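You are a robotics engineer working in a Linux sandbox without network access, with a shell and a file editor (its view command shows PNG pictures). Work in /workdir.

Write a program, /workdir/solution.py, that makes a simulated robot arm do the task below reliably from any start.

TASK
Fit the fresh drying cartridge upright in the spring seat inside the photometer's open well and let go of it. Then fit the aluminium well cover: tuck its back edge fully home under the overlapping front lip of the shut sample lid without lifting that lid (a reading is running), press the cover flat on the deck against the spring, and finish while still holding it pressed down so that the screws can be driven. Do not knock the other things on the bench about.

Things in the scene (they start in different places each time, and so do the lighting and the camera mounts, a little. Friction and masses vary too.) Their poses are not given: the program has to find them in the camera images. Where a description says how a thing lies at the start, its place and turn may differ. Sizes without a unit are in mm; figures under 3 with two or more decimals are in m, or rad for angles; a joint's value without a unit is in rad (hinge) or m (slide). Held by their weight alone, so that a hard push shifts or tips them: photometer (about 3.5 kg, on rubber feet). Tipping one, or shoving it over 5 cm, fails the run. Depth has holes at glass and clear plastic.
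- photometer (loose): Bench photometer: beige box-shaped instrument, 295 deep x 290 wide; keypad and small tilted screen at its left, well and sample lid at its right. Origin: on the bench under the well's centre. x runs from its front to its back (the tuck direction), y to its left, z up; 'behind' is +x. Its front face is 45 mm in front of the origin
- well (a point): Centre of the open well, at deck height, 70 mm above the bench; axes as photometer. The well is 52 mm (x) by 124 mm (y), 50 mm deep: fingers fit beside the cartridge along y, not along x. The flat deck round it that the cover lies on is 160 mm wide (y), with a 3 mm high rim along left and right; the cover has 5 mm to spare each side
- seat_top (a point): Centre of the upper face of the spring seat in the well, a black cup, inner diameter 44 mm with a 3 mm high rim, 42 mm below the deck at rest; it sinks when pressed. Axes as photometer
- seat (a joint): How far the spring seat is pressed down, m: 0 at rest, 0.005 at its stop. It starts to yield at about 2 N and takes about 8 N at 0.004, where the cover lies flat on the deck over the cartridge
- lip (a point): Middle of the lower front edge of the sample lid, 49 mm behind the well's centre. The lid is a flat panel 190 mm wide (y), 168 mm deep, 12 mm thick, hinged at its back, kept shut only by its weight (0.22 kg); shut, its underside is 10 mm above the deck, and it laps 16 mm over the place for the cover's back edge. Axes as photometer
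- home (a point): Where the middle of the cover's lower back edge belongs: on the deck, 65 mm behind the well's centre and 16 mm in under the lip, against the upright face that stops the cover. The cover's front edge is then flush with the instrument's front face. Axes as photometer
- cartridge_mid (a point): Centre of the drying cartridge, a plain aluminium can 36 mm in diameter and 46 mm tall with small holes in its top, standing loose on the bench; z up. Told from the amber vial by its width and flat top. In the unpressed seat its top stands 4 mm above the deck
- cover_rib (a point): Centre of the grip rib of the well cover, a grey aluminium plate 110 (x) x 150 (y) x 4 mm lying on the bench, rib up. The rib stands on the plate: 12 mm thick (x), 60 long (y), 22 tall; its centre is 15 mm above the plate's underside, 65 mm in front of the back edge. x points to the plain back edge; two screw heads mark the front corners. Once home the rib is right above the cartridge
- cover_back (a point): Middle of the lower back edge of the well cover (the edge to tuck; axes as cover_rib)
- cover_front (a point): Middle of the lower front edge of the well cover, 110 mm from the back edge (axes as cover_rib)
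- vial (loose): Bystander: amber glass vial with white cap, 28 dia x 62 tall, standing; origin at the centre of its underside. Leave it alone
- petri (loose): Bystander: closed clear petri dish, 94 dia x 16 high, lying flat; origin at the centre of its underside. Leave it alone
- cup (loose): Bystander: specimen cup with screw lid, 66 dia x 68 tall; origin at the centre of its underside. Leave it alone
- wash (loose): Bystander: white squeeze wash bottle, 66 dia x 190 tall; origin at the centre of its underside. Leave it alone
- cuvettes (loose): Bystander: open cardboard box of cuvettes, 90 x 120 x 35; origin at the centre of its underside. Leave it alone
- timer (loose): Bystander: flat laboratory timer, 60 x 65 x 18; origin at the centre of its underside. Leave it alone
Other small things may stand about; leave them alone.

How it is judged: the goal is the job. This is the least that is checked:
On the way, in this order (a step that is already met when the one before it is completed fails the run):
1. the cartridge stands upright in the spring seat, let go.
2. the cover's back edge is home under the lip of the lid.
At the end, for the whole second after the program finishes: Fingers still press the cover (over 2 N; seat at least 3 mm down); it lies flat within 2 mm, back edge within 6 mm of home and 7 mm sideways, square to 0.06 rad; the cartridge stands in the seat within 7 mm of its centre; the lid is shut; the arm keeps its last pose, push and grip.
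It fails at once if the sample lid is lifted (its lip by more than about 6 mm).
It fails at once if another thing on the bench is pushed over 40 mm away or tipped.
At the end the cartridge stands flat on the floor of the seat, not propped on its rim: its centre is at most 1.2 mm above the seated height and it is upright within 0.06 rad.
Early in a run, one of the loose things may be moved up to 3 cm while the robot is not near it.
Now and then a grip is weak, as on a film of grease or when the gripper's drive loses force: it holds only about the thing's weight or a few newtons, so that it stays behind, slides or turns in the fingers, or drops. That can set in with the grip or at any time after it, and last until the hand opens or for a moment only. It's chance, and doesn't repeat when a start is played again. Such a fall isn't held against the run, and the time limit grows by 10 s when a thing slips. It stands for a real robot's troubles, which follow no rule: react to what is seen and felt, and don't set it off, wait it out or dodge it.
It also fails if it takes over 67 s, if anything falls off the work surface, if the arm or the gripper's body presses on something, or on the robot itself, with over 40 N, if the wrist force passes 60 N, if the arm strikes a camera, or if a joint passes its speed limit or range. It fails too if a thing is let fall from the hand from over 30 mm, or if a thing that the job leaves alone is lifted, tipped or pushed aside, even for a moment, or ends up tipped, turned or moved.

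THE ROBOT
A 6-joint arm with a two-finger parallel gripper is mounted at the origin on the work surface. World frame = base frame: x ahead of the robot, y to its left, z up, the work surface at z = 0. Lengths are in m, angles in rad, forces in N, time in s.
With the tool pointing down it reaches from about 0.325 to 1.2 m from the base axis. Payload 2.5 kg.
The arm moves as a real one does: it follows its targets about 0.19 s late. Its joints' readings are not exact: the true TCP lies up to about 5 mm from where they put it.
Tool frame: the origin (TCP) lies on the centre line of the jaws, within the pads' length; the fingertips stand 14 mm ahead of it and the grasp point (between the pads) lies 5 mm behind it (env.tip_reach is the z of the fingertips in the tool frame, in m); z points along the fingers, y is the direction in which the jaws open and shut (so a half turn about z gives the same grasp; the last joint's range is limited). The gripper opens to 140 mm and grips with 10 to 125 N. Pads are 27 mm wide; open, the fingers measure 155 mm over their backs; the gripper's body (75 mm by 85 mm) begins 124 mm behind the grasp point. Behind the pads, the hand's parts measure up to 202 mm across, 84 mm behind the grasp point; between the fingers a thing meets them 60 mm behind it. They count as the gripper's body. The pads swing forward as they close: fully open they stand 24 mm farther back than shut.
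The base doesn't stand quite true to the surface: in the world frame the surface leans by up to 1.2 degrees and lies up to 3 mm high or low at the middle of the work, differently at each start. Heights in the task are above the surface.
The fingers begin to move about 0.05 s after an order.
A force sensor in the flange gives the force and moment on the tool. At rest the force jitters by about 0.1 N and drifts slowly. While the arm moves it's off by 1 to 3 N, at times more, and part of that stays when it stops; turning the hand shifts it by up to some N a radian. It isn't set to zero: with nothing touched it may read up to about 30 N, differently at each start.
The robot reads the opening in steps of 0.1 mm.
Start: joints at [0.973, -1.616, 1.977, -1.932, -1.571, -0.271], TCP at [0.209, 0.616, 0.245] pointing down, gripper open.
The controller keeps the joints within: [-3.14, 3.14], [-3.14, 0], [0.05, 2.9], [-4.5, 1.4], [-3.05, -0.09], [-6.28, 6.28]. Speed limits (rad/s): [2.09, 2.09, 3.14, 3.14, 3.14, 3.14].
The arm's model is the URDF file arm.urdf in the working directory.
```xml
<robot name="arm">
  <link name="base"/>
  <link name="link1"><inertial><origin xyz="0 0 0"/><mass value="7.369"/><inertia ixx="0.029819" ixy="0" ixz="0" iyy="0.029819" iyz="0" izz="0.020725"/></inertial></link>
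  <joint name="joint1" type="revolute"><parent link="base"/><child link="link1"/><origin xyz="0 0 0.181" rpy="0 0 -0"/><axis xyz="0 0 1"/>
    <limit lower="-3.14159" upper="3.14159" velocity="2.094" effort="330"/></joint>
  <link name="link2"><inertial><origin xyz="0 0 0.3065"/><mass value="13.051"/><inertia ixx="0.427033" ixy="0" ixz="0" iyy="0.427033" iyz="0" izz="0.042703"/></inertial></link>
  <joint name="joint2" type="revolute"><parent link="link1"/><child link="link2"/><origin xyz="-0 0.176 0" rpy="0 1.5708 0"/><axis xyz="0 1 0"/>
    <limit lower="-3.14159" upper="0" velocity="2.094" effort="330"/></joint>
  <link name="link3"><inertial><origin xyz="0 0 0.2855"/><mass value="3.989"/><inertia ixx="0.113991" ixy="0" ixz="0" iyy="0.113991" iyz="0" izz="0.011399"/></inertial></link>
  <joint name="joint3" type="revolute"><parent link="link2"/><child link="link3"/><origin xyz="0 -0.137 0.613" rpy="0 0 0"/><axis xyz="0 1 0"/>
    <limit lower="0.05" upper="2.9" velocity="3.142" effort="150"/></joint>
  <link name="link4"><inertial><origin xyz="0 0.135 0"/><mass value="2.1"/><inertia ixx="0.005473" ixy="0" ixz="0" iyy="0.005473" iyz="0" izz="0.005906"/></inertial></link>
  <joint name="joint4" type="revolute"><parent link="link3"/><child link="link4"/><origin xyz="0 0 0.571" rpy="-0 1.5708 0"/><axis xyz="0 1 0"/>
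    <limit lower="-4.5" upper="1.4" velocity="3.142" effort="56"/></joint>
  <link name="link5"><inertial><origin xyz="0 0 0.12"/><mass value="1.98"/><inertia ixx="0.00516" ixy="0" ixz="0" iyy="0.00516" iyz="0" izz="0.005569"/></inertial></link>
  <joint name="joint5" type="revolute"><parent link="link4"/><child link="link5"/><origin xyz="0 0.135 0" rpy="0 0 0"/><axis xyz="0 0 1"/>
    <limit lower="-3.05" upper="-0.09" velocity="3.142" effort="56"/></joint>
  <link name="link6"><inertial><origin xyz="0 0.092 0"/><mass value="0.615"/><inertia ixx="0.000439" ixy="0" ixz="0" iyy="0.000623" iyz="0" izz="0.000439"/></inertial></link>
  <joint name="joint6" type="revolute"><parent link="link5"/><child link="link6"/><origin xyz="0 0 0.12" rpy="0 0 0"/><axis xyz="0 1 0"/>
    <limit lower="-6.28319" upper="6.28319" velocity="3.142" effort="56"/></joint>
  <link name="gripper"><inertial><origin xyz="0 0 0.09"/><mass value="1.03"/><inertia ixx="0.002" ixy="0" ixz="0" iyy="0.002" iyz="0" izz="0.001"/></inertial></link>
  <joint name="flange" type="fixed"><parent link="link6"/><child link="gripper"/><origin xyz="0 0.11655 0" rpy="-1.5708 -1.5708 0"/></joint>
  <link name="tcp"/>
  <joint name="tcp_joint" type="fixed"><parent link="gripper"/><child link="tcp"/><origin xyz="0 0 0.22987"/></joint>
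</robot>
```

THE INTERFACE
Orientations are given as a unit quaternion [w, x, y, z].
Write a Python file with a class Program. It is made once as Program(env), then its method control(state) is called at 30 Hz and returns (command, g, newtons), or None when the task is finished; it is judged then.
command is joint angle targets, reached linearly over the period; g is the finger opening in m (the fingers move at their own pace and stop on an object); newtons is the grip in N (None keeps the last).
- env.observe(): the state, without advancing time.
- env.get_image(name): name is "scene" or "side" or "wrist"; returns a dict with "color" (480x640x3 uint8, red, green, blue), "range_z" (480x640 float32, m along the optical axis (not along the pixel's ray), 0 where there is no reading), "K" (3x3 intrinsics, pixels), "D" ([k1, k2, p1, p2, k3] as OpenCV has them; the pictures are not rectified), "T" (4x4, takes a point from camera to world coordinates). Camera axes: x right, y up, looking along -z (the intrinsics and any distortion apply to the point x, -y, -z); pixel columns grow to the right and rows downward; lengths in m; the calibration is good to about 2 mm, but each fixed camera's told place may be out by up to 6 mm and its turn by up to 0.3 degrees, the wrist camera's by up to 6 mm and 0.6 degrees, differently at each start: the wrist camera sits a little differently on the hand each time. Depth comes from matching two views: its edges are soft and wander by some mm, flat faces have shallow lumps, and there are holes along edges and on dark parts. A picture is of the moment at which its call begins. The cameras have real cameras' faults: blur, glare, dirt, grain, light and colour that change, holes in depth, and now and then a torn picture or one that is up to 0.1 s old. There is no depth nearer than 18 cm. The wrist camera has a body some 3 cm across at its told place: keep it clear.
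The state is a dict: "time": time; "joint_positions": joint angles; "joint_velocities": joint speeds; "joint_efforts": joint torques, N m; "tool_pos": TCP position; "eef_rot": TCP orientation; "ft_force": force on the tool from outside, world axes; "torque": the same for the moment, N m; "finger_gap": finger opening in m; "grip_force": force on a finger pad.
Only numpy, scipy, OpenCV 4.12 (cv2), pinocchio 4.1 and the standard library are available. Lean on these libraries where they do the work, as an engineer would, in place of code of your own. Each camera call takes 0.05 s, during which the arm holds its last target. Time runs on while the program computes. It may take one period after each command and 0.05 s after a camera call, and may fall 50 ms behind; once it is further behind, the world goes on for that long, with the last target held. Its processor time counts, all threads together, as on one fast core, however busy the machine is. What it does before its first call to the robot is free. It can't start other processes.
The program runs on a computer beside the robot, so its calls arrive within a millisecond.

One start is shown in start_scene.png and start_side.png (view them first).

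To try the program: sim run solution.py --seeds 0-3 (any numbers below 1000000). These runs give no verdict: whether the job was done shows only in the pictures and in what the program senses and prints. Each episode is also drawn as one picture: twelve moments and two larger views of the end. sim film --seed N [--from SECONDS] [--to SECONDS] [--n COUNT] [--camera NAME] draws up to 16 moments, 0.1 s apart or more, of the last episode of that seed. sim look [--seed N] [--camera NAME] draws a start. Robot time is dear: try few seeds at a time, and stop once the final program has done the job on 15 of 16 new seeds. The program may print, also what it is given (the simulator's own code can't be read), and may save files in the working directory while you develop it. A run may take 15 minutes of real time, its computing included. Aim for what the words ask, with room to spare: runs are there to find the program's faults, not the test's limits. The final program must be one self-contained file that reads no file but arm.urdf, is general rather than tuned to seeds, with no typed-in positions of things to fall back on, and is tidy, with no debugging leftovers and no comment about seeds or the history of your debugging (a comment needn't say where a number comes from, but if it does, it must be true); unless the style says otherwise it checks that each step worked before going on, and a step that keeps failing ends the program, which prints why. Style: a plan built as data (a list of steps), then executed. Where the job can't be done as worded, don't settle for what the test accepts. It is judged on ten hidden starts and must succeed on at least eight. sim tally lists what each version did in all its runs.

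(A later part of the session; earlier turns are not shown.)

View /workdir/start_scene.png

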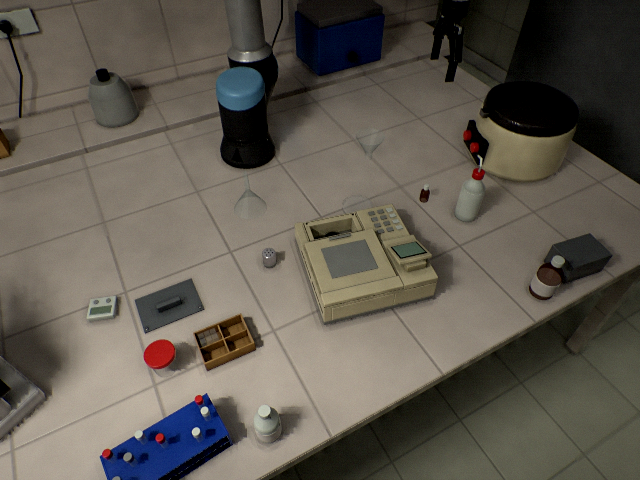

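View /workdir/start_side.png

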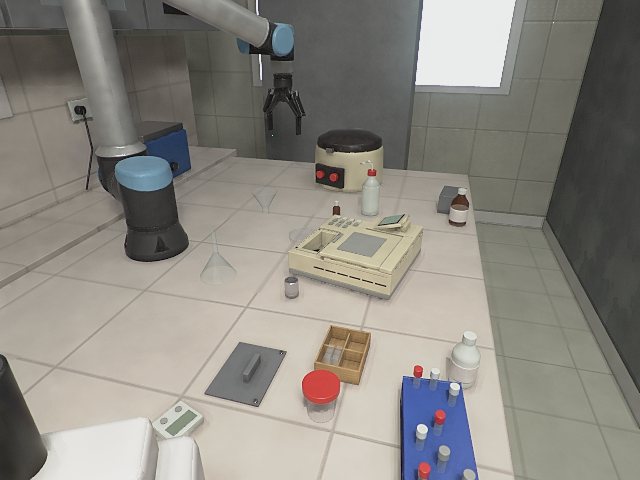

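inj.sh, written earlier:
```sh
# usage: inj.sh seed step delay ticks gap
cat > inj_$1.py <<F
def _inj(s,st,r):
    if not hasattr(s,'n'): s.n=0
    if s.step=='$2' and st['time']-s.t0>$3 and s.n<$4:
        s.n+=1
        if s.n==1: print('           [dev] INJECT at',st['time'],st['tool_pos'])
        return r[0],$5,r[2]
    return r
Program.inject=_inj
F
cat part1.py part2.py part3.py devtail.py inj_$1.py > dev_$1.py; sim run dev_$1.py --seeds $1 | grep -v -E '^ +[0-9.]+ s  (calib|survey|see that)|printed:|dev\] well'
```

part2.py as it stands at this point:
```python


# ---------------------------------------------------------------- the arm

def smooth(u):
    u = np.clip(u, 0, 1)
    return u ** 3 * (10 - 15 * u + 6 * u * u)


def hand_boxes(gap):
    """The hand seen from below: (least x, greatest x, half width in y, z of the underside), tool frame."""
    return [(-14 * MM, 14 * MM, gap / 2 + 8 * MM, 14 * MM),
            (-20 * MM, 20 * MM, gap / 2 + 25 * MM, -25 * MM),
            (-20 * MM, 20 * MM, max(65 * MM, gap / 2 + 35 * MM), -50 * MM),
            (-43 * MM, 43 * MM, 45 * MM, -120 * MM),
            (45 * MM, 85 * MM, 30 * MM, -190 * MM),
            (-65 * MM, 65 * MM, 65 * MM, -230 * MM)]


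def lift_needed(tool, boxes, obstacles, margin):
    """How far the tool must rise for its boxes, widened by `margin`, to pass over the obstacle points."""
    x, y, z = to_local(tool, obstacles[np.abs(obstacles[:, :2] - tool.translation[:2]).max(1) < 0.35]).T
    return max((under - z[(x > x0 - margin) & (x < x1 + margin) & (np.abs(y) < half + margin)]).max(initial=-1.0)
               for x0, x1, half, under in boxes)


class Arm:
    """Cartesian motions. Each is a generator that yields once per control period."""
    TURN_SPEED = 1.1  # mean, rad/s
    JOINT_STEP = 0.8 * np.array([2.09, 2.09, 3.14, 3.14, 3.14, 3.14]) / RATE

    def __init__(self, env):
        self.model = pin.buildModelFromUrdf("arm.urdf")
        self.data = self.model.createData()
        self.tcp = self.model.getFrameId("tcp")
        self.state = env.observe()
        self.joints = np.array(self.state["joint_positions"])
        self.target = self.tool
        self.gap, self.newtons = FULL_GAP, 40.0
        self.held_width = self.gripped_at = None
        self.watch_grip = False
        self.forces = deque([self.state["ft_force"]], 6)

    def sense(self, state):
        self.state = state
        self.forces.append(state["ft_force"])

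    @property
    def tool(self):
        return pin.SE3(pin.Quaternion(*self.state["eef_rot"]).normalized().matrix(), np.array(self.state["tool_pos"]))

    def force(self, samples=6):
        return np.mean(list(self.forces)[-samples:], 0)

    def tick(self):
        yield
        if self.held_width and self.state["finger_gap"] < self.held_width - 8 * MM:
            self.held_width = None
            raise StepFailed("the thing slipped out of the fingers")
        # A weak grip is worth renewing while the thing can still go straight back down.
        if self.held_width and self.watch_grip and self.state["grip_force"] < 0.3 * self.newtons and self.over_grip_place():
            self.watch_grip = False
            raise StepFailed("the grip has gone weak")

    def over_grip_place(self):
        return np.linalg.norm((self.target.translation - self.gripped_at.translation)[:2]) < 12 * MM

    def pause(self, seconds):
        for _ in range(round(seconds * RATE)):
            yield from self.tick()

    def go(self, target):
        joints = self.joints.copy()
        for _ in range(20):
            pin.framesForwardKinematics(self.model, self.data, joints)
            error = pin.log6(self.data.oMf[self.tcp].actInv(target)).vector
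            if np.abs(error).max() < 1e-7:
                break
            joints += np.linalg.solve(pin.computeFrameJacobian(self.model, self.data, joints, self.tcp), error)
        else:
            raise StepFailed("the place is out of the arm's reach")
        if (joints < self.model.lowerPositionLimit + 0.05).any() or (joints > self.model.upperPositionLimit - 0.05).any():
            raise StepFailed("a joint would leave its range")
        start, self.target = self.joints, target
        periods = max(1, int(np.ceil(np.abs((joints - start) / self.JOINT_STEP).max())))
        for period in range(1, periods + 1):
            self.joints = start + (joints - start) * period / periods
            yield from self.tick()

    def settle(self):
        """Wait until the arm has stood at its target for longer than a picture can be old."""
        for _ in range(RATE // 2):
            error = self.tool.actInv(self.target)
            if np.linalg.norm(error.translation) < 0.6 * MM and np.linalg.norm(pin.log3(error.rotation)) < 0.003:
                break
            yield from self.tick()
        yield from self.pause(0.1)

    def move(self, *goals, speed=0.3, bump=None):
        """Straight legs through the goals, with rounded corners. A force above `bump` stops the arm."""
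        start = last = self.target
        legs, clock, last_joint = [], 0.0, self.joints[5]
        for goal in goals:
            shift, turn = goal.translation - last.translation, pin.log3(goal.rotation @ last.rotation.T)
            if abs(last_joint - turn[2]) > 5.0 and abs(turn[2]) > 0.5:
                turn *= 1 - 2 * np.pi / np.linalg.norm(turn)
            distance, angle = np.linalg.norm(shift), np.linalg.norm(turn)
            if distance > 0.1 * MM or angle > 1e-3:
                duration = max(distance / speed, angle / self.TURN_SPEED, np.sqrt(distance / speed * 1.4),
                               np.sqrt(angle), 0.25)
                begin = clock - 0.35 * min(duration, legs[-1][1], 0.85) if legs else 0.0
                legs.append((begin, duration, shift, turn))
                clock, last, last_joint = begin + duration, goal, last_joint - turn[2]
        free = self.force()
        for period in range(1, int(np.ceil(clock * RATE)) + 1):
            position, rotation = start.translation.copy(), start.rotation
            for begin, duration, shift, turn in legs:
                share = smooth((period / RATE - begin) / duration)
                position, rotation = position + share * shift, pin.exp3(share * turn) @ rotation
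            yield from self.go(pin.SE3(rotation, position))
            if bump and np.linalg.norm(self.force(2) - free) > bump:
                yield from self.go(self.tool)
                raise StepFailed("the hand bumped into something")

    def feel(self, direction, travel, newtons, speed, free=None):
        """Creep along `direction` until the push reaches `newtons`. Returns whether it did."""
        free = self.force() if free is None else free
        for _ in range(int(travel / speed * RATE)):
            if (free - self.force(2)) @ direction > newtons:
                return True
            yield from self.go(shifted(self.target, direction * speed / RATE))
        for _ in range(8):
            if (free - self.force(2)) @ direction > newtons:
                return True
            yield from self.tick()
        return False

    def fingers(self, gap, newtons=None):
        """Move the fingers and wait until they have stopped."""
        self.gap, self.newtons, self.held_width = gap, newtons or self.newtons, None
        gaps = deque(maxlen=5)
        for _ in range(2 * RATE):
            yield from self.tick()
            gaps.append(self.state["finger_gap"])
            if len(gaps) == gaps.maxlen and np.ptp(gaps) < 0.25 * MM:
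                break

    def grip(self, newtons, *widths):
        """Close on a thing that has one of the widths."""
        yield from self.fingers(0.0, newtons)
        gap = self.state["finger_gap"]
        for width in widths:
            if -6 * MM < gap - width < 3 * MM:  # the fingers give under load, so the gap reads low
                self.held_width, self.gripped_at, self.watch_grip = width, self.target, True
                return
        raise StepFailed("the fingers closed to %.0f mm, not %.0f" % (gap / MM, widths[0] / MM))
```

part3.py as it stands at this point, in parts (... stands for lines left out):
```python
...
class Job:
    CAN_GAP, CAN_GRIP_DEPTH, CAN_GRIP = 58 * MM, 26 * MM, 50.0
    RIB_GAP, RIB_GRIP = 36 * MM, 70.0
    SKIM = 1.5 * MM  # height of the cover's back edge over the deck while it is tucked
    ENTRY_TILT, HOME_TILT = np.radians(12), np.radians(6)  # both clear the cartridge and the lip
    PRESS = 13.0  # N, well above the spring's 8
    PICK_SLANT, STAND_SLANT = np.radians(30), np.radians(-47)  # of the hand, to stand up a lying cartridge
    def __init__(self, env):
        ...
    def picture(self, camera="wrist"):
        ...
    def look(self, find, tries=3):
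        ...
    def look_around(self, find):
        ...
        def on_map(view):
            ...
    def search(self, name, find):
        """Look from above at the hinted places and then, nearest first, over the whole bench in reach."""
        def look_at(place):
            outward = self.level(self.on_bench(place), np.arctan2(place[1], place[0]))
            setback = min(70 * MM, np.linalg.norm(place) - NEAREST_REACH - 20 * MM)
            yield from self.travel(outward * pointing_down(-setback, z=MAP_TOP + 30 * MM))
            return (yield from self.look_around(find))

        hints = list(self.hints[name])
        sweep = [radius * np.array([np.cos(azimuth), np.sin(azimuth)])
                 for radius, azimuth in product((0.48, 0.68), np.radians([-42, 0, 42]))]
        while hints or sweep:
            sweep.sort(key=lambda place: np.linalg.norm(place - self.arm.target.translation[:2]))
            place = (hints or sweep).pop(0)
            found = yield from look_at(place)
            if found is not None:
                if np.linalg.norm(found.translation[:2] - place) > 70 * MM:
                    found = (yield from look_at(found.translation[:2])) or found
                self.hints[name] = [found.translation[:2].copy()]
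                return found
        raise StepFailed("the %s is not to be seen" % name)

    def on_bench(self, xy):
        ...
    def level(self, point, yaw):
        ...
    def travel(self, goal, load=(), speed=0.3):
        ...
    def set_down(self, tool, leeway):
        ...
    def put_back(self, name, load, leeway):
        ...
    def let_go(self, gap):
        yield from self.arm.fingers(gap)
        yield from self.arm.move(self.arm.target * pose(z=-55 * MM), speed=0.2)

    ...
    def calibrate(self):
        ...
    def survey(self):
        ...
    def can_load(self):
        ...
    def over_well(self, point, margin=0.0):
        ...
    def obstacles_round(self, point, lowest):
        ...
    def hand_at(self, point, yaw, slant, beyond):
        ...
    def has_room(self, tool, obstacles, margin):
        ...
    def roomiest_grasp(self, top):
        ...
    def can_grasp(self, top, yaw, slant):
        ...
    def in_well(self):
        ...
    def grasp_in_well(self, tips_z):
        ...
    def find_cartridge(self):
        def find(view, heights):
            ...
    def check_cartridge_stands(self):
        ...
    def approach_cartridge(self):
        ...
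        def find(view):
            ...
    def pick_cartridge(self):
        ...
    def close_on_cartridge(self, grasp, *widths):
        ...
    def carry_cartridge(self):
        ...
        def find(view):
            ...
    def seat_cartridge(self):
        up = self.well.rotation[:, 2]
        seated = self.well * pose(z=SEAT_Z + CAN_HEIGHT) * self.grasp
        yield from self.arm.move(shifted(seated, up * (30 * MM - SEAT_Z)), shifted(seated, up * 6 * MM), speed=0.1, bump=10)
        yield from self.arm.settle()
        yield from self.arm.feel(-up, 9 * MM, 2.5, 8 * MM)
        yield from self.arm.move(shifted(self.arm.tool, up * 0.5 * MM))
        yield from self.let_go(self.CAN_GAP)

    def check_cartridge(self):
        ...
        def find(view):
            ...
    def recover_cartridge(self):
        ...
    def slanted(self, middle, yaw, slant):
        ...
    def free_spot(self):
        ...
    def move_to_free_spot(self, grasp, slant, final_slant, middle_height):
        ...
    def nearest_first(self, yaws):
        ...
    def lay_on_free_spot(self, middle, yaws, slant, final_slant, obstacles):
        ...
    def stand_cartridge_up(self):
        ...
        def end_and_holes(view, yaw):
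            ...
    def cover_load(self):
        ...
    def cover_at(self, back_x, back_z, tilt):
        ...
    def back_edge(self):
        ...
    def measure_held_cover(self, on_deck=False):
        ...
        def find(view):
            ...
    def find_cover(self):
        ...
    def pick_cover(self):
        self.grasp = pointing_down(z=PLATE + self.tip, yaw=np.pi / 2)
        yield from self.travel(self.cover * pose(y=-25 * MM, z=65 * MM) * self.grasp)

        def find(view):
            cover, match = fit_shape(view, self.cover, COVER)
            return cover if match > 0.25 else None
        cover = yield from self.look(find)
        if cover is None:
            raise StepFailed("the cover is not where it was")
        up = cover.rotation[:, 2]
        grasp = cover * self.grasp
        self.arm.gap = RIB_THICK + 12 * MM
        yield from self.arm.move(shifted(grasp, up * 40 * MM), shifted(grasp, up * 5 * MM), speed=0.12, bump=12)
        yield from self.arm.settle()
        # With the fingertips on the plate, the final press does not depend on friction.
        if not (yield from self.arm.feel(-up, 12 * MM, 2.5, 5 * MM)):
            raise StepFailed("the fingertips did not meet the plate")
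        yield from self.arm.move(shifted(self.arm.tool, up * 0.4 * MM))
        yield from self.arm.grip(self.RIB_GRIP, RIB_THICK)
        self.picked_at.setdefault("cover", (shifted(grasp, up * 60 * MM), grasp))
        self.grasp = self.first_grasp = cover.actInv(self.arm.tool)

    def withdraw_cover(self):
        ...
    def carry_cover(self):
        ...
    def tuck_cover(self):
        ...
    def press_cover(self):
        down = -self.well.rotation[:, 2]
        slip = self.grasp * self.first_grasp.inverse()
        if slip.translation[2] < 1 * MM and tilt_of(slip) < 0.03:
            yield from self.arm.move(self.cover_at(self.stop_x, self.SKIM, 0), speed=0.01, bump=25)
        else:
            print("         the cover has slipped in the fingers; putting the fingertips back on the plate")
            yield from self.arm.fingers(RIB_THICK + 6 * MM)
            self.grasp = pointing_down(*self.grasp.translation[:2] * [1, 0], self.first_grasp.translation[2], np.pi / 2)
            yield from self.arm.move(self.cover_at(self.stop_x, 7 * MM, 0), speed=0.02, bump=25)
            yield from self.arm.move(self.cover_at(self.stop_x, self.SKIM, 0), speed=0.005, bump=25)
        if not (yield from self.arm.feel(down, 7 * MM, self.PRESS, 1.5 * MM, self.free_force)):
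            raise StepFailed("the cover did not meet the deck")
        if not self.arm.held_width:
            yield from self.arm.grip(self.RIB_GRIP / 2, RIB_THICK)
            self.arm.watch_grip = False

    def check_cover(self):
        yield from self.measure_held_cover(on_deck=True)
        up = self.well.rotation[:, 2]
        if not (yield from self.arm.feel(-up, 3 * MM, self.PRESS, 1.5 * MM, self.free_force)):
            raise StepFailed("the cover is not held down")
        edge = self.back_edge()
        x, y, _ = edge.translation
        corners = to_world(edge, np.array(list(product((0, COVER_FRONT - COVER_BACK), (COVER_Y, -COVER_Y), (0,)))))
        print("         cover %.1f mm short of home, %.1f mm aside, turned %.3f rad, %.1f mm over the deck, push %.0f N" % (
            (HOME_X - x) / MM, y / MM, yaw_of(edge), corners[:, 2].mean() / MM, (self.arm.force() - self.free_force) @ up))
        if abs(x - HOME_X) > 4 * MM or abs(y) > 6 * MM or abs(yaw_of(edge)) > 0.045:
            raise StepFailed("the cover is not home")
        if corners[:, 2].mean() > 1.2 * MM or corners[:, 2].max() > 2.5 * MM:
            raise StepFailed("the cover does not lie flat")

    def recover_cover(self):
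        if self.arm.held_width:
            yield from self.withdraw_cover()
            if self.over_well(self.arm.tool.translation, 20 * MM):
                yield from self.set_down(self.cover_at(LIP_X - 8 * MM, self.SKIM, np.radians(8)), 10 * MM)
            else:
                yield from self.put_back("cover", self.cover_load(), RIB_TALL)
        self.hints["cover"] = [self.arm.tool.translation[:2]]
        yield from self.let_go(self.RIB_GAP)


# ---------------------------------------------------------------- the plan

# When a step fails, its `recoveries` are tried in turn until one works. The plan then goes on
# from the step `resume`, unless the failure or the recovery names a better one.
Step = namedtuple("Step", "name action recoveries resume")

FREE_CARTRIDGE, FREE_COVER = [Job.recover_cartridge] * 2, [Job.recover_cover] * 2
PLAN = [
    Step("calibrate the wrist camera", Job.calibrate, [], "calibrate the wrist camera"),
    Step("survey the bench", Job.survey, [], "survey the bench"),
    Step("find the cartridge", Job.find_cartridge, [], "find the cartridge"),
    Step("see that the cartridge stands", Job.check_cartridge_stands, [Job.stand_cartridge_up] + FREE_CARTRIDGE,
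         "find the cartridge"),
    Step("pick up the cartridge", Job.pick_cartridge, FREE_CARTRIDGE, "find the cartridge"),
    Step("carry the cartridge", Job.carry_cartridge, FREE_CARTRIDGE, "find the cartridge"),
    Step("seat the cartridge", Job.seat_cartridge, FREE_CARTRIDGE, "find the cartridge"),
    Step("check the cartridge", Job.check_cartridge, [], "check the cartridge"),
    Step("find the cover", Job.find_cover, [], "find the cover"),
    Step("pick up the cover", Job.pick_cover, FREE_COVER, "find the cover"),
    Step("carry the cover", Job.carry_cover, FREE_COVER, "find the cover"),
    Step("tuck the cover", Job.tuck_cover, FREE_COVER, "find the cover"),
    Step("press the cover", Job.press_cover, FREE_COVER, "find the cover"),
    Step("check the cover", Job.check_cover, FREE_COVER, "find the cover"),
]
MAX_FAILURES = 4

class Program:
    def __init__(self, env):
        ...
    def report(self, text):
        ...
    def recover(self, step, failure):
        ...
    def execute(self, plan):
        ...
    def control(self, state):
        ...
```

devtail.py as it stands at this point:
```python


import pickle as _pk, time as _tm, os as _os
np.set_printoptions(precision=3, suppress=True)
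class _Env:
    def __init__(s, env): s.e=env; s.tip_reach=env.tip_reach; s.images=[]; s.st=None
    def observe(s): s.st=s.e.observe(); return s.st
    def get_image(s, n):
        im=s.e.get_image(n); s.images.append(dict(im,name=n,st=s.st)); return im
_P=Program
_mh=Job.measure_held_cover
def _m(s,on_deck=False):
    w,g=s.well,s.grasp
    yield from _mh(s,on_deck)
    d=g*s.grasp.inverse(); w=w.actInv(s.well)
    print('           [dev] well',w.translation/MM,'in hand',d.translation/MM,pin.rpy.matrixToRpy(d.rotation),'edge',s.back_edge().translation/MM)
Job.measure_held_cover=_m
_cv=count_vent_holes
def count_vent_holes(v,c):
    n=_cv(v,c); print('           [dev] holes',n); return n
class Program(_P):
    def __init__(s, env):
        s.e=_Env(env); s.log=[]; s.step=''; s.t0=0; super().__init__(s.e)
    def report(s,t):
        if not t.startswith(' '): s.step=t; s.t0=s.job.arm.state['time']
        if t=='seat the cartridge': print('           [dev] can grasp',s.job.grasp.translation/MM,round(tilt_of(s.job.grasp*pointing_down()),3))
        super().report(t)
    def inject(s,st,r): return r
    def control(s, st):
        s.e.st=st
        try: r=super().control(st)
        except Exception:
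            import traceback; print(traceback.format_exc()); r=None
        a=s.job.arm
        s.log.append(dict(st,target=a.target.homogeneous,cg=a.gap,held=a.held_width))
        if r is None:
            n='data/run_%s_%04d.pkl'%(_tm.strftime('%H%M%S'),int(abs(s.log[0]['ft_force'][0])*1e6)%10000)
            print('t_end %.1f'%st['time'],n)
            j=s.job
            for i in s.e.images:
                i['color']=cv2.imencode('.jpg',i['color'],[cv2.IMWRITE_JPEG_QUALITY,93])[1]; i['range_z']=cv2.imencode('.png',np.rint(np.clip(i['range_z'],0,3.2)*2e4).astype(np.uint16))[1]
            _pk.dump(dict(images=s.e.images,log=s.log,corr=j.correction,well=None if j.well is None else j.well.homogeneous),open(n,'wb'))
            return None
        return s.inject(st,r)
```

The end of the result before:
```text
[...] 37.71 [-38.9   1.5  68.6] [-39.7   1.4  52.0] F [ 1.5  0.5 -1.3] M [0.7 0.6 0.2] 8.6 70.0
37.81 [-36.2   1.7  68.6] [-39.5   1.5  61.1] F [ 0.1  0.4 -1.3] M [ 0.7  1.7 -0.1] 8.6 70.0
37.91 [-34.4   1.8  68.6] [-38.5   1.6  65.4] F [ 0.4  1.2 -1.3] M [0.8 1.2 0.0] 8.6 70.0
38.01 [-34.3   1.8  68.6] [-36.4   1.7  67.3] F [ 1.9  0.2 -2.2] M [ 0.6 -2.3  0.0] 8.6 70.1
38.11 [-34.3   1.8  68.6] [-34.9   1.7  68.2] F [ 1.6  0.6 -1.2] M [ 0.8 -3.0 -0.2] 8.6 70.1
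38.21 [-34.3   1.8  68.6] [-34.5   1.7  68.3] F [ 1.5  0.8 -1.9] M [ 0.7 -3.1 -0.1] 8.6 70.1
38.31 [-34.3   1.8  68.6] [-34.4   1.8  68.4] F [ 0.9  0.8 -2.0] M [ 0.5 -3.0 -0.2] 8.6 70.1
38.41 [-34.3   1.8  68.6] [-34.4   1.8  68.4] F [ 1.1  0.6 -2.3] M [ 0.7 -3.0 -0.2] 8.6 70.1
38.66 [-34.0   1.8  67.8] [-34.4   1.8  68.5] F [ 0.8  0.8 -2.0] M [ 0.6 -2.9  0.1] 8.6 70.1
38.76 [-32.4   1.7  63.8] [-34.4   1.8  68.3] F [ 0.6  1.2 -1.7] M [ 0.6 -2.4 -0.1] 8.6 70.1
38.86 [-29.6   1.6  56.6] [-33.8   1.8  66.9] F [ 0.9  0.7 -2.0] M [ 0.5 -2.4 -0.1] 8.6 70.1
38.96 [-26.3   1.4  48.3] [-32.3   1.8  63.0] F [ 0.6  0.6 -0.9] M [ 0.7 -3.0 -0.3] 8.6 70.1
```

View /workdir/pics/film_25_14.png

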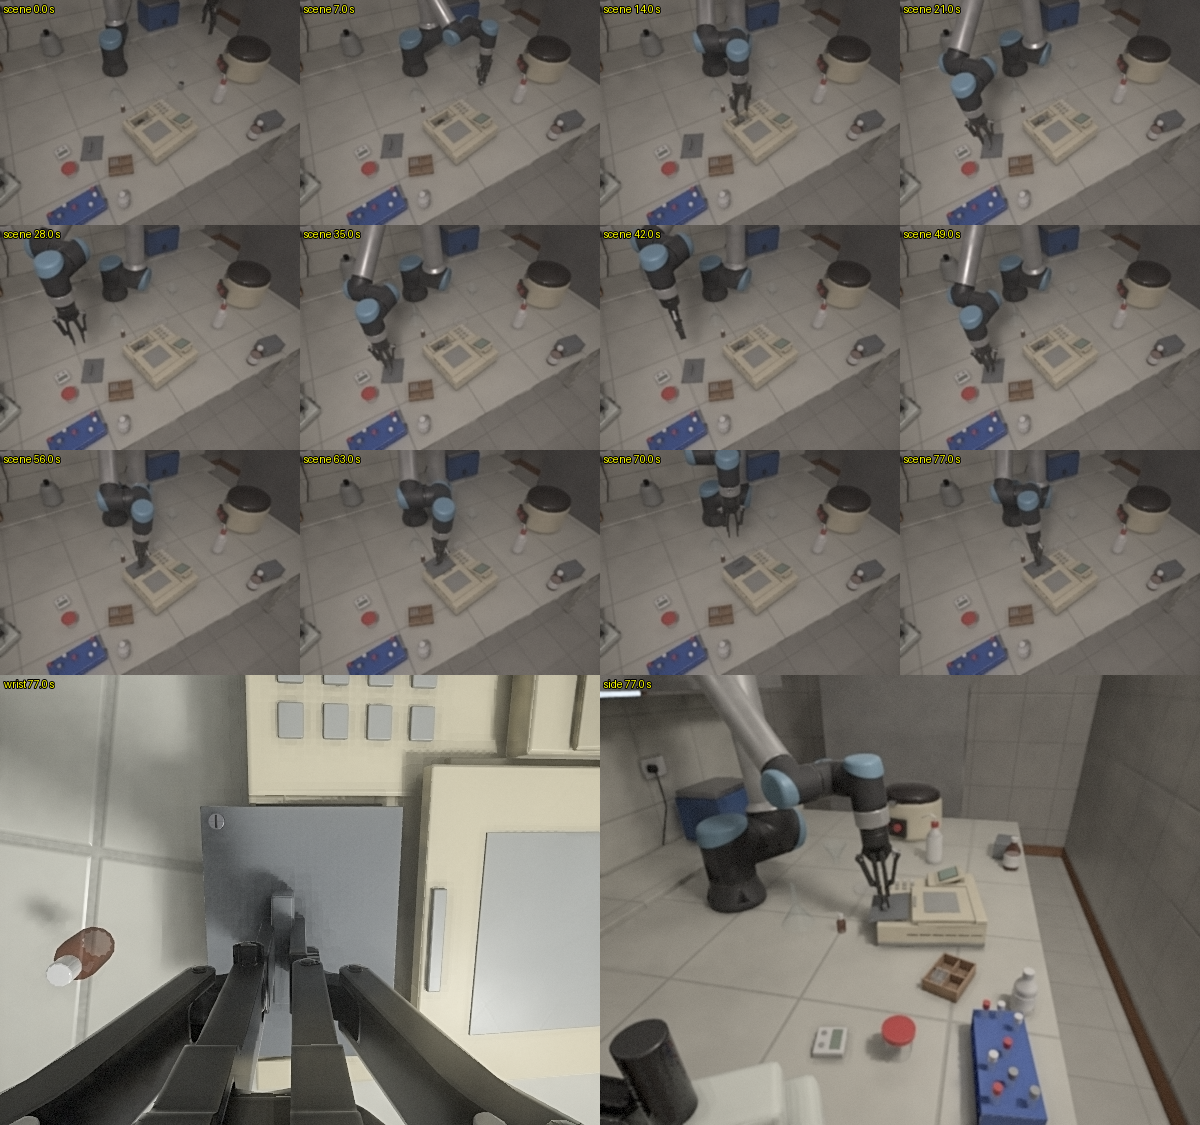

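```bash
cd /workdir; python3 - <<'E'
def rep(a,b):
    global s
    assert s.count(a)==1,(s.count(a),a); s=s.replace(a,b)
def between(a,b,new):
    global s
    i=s.index(a); j=s.index(b,i); s=s[:i]+new+s[j:]
s=open('part2.py').read()
between('    def tick(self):','    def pause(','''    def tick(self):
        """Let one period pass, and watch over what is held."""
        yield
        if not self.held_width:
            return
        if self.state["finger_gap"] < self.held_width - 8 * MM:
            self.gap, self.held_width = self.held_width + 22 * MM, None
            yield from self.stop_descent()
            raise StepFailed("the thing slipped out of the fingers")
        # A weak grip is worth renewing while the thing can still go straight back down.
        if self.watch_grip and self.state["grip_force"] < 0.3 * self.newtons and self.over_grip_place():
            self.watch_grip = False
            raise StepFailed("the grip has gone weak")

    def stop_descent(self):
        """The arm trails its target, so the target has to come back up to it."""
        yield from self.go(shifted(self.target, UP * max(0, self.state["tool_pos"][2] - self.target.translation[2])))

    def over_grip_place(self):
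        return bool(self.gripped_at) and np.linalg.norm((self.target.translation - self.gripped_at.translation)[:2]) < 12 * MM

''')
rep("TURN_SPEED = 1.1  # mean, rad/s","TURN_SPEED = 1.25  # mean, rad/s")
rep("np.sqrt(angle), 0.25)","0.9 * np.sqrt(angle), 0.25)")
open('part2.py','w').write(s)

s=open('part3.py').read()
between('        def look_at(place):','        hints = list(','''        def look_at(place, yaw):
            tool = self.level(self.on_bench(place), yaw) * pointing_down(-70 * MM, z=MAP_TOP + 30 * MM)
            outward = tool.translation * [1, 1, 0] / np.linalg.norm(tool.translation[:2])
            yield from self.travel(shifted(tool, outward * max(0, NEAREST_REACH + 30 * MM - tool.translation @ outward)))
            return (yield from self.look_around(find))

''')
rep('''            place = (hints or sweep).pop(0)
            found = yield from look_at(place)
''','''            yaw = yaw_of(self.arm.target) if hints else np.arctan2(sweep[0][1], sweep[0][0])
            place = (hints or sweep).pop(0)
            found = yield from look_at(place, yaw)
''')
rep("look_at(found.translation[:2]))","look_at(found.translation[:2], yaw))")
rep("shifted(seated, up * 6 * MM), speed=0.1, bump=10)","shifted(seated, up * 6 * MM), speed=0.06, bump=10)")
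between("            self.grasp = pointing_down(*self.grasp","    def check_cover","""            on_plate = max(self.first_grasp.translation[2], PLATE + self.tip)
            self.grasp = pointing_down(self.grasp.translation[0], 0, on_plate, np.pi / 2)
            yield from self.arm.move(self.cover_at(self.stop_x, 7 * MM, 0), speed=0.02, bump=15)
            yield from self.arm.feel(down, 9 * MM, 5, 3.5 * MM, self.free_force)
            yield from self.arm.grip(self.RIB_GRIP, RIB_THICK)
            self.arm.watch_grip = False
        if not (yield from self.arm.feel(down, 7 * MM, self.PRESS, 1.5 * MM, self.free_force)):
            raise StepFailed("the cover did not meet the deck")

""")
rep('''            raise StepFailed("the cover is not where it was")
''','''            raise StepFailed("the cover is not where it was")
        self.cover = cover
''')
between("    def recover_cover","# ---------------------------------------------------------------- the plan",'''    def recover_cover(self):
        place_known = self.arm.held_width or self.arm.over_grip_place()
        if self.arm.held_width:
            yield from self.withdraw_cover()
            if self.over_well(self.arm.tool.translation, 20 * MM):
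                yield from self.set_down(self.cover_at(LIP_X - 8 * MM, self.SKIM, np.radians(8)), 6 * MM)
            else:
                yield from self.put_back("cover", self.cover_load(), RIB_TALL)
            self.cover = self.arm.tool * self.grasp.inverse()
        self.hints["cover"] = [self.arm.tool.translation[:2]]
        yield from self.let_go(self.RIB_GAP)
        return "pick up the cover" if place_known else None


''')
rep('''        yield from self.arm.fingers(gap)
        yield from self.arm.move(self.arm.target * pose(z=-55''','''        yield from self.arm.fingers(gap)
        self.arm.gripped_at = None
        yield from self.arm.move(self.arm.target * pose(z=-55''')
open('part3.py','w').write(s)
E
cat part1.py part2.py part3.py devtail.py inj_f.py > dev_f.py
sed -i 's/return r\[0\],$5,r\[2\]/return r[0],$5,r[2]/' inj.sh
(sim run dev_f.py --seeds 18 > o4 & bash inj.sh 19 "carry the cartridge" 1.9 3 0.04 > o1 &  bash inj.sh 20 "carry the cover" 1.5 2 0.0125 > o2 & bash inj.sh 21 "seat the cartridge" 1.1 3 0.04 > o3 & wait); cat o4 o1 o2 o3
```

```text
seed 18: ran (55.98 s, 0.53 s of it while the program computed)
  peaks (forces smoothed over 0.04 s; joint_speed as a share of its limit): {'wrist_N': 23.55, 'joint_speed': 0.77}
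  printed:
      0.0 s  calibrate the wrist camera
      0.2 s  survey the bench
      0.7 s  find the cartridge
      2.9 s  see that the cartridge stands
      2.9 s  pick up the cartridge
      7.0 s  carry the cartridge
               [dev] can grasp [  0.626  -0.023 -11.435] 0.002
     10.3 s  seat the cartridge
     14.3 s  check the cartridge
             cartridge 1.8 mm off centre, -0.1 mm high, leaning 0.007 rad
     15.7 s  find the cover
     18.2 s  pick up the cover
     25.2 s  carry the cover
               [dev] well [-3.011  1.432 -0.424] in hand [-0.601 -1.084 -0.238] [ 0.002  0.001 -0.007] edge [34.562 -3.207 43.691]
     28.4 s  tuck the cover
               [dev] well [ 1.756 -2.004 -0.493] in hand [0.857 0.102 0.049] [-0.     0.001  0.005] edge [36.992  2.483  6.027]
               [dev] well [-0.059 -0.194  0.705] in hand [0.155 0.351 0.048] [-0.002 -0.001  0.004] edge [66.154  0.853  0.931]
     33.3 s  press the cover
     35.6 s  check the cover
     35.6 s    failed: INJECTED failure at home
     40.5 s  pick up the cover
     45.0 s  carry the cover
               [dev] well [-1.806  2.053 -0.337] in hand [ 0.173 -0.05  -0.559] [-0.     0.001 -0.004] edge [34.034 -2.442 43.868]
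     46.4 s  tuck the cover
               [dev] well [ 1.967 -1.989 -0.794] in hand [0.621 0.153 0.076] [-0.002  0.001  0.007] edge [36.591  2.624  6.29 ]
               [dev] well [-0.155 -0.299  1.157] in hand [ 0.153  0.259 -0.056] [ 0.002 -0.002 -0.002] edge [65.973  0.55   0.783]
     51.2 s  press the cover
     53.6 s  check the cover
               [dev] well [ 0.701 -0.127  0.155] in hand [-1.582  0.784  0.032] [ 0.001  0.008 -0.014] edge [64.08  -0.234 -0.539]
             cover 0.9 mm short of home, -0.2 mm aside, turned -0.018 rad, -0.3 mm over the deck, push 22 N
     54.4 s  Done: the cover is home and held down.
    t_end 54.4 data/run_080552_9483.pkl
seed 18 drawn, picture: /workdir/pics/film_29_18.png
1 run
seed 19: ran (33.72 s, 0.52 s of it while the program computed)
  peaks (forces smoothed over 0.04 s; joint_speed as a share of its limit): {'wrist_N': 22.36, 'joint_speed': 0.67}
      0.7 s  find the cartridge
      4.2 s  pick up the cartridge
      8.5 s  carry the cartridge
               [dev] INJECT at 10.4083 [0.506 0.136 0.145]
     10.7 s    failed: the thing slipped out of the fingers
     11.7 s  check the cartridge
             cartridge 3.8 mm off centre, 0.0 mm high, leaning 0.011 rad
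     13.3 s  find the cover
     15.8 s  pick up the cover
     20.7 s  carry the cover
     24.1 s  tuck the cover
     28.9 s  press the cover
     31.4 s  check the cover
             cover 0.6 mm short of home, 0.5 mm aside, turned 0.004 rad, -0.2 mm over the deck, push 22 N
     32.2 s  Done: the cover is home and held down.
    t_end 32.2 data/run_080519_6636.pkl
seed 19 drawn, picture: /workdir/pics/film_28_19.png
1 run
seed 20: ran (38.68 s, 0.43 s of it while the program computed)
  peaks (forces smoothed over 0.04 s; joint_speed as a share of its limit): {'wrist_N': 22.76, 'joint_speed': 0.76}
      0.7 s  find the cartridge
      4.0 s  pick up the cartridge
      8.2 s  carry the cartridge
               [dev] can grasp [ -0.065  -0.117 -10.632] 0.014
     10.6 s  seat the cartridge
     14.8 s  check the cartridge
             cartridge 1.3 mm off centre, -0.1 mm high, leaning 0.008 rad
     16.2 s  find the cover
     19.1 s  pick up the cover
     24.1 s  carry the cover
               [dev] INJECT at 25.6 [ 0.499 -0.29   0.132]
     27.9 s  tuck the cover
     32.6 s  press the cover
             the cover has slipped in the fingers; putting the fingertips back on the plate
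     36.4 s  check the cover
             cover 0.4 mm short of home, 0.4 mm aside, turned -0.003 rad, -0.0 mm over the deck, push 22 N
     37.2 s  Done: the cover is home and held down.
    t_end 37.2 data/run_080526_5762.pkl
seed 20 drawn, picture: /workdir/pics/film_27_20.png
1 run
seed 21: ran (52.11 s, 0.62 s of it while the program computed)
  peaks (forces smoothed over 0.04 s; joint_speed as a share of its limit): {'wrist_N': 34.82, 'joint_speed': 0.67}
      0.7 s  find the cartridge
      5.4 s  pick up the cartridge
      9.0 s  carry the cartridge
      9.2 s    failed: the grip has gone weak
     12.1 s  find the cartridge
               [dev] holes 7
     14.0 s  pick up the cartridge
     17.6 s  carry the cartridge
     17.8 s    failed: the grip has gone weak
     20.8 s  find the cartridge
               [dev] holes 7
     22.7 s  pick up the cartridge
     26.3 s  carry the cartridge
               [dev] can grasp [  0.549   0.09  -11.489] 0.003
     28.6 s  seat the cartridge
               [dev] INJECT at 29.7417 [0.587 0.156 0.109]
     30.0 s    failed: the thing slipped out of the fingers
     31.0 s  check the cartridge
             cartridge 3.5 mm off centre, -0.1 mm high, leaning 0.009 rad
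     32.2 s  find the cover
     34.6 s  pick up the cover
     39.6 s  carry the cover
     42.5 s  tuck the cover
     47.3 s  press the cover
     49.7 s  check the cover
             cover 0.7 mm short of home, 0.4 mm aside, turned -0.007 rad, -0.1 mm over the deck, push 17 N
     50.5 s  Done: the cover is home and held down.
    t_end 50.5 data/run_080602_6570.pkl
seed 21 drawn, picture: /workdir/pics/film_30_21.png
1 run
```

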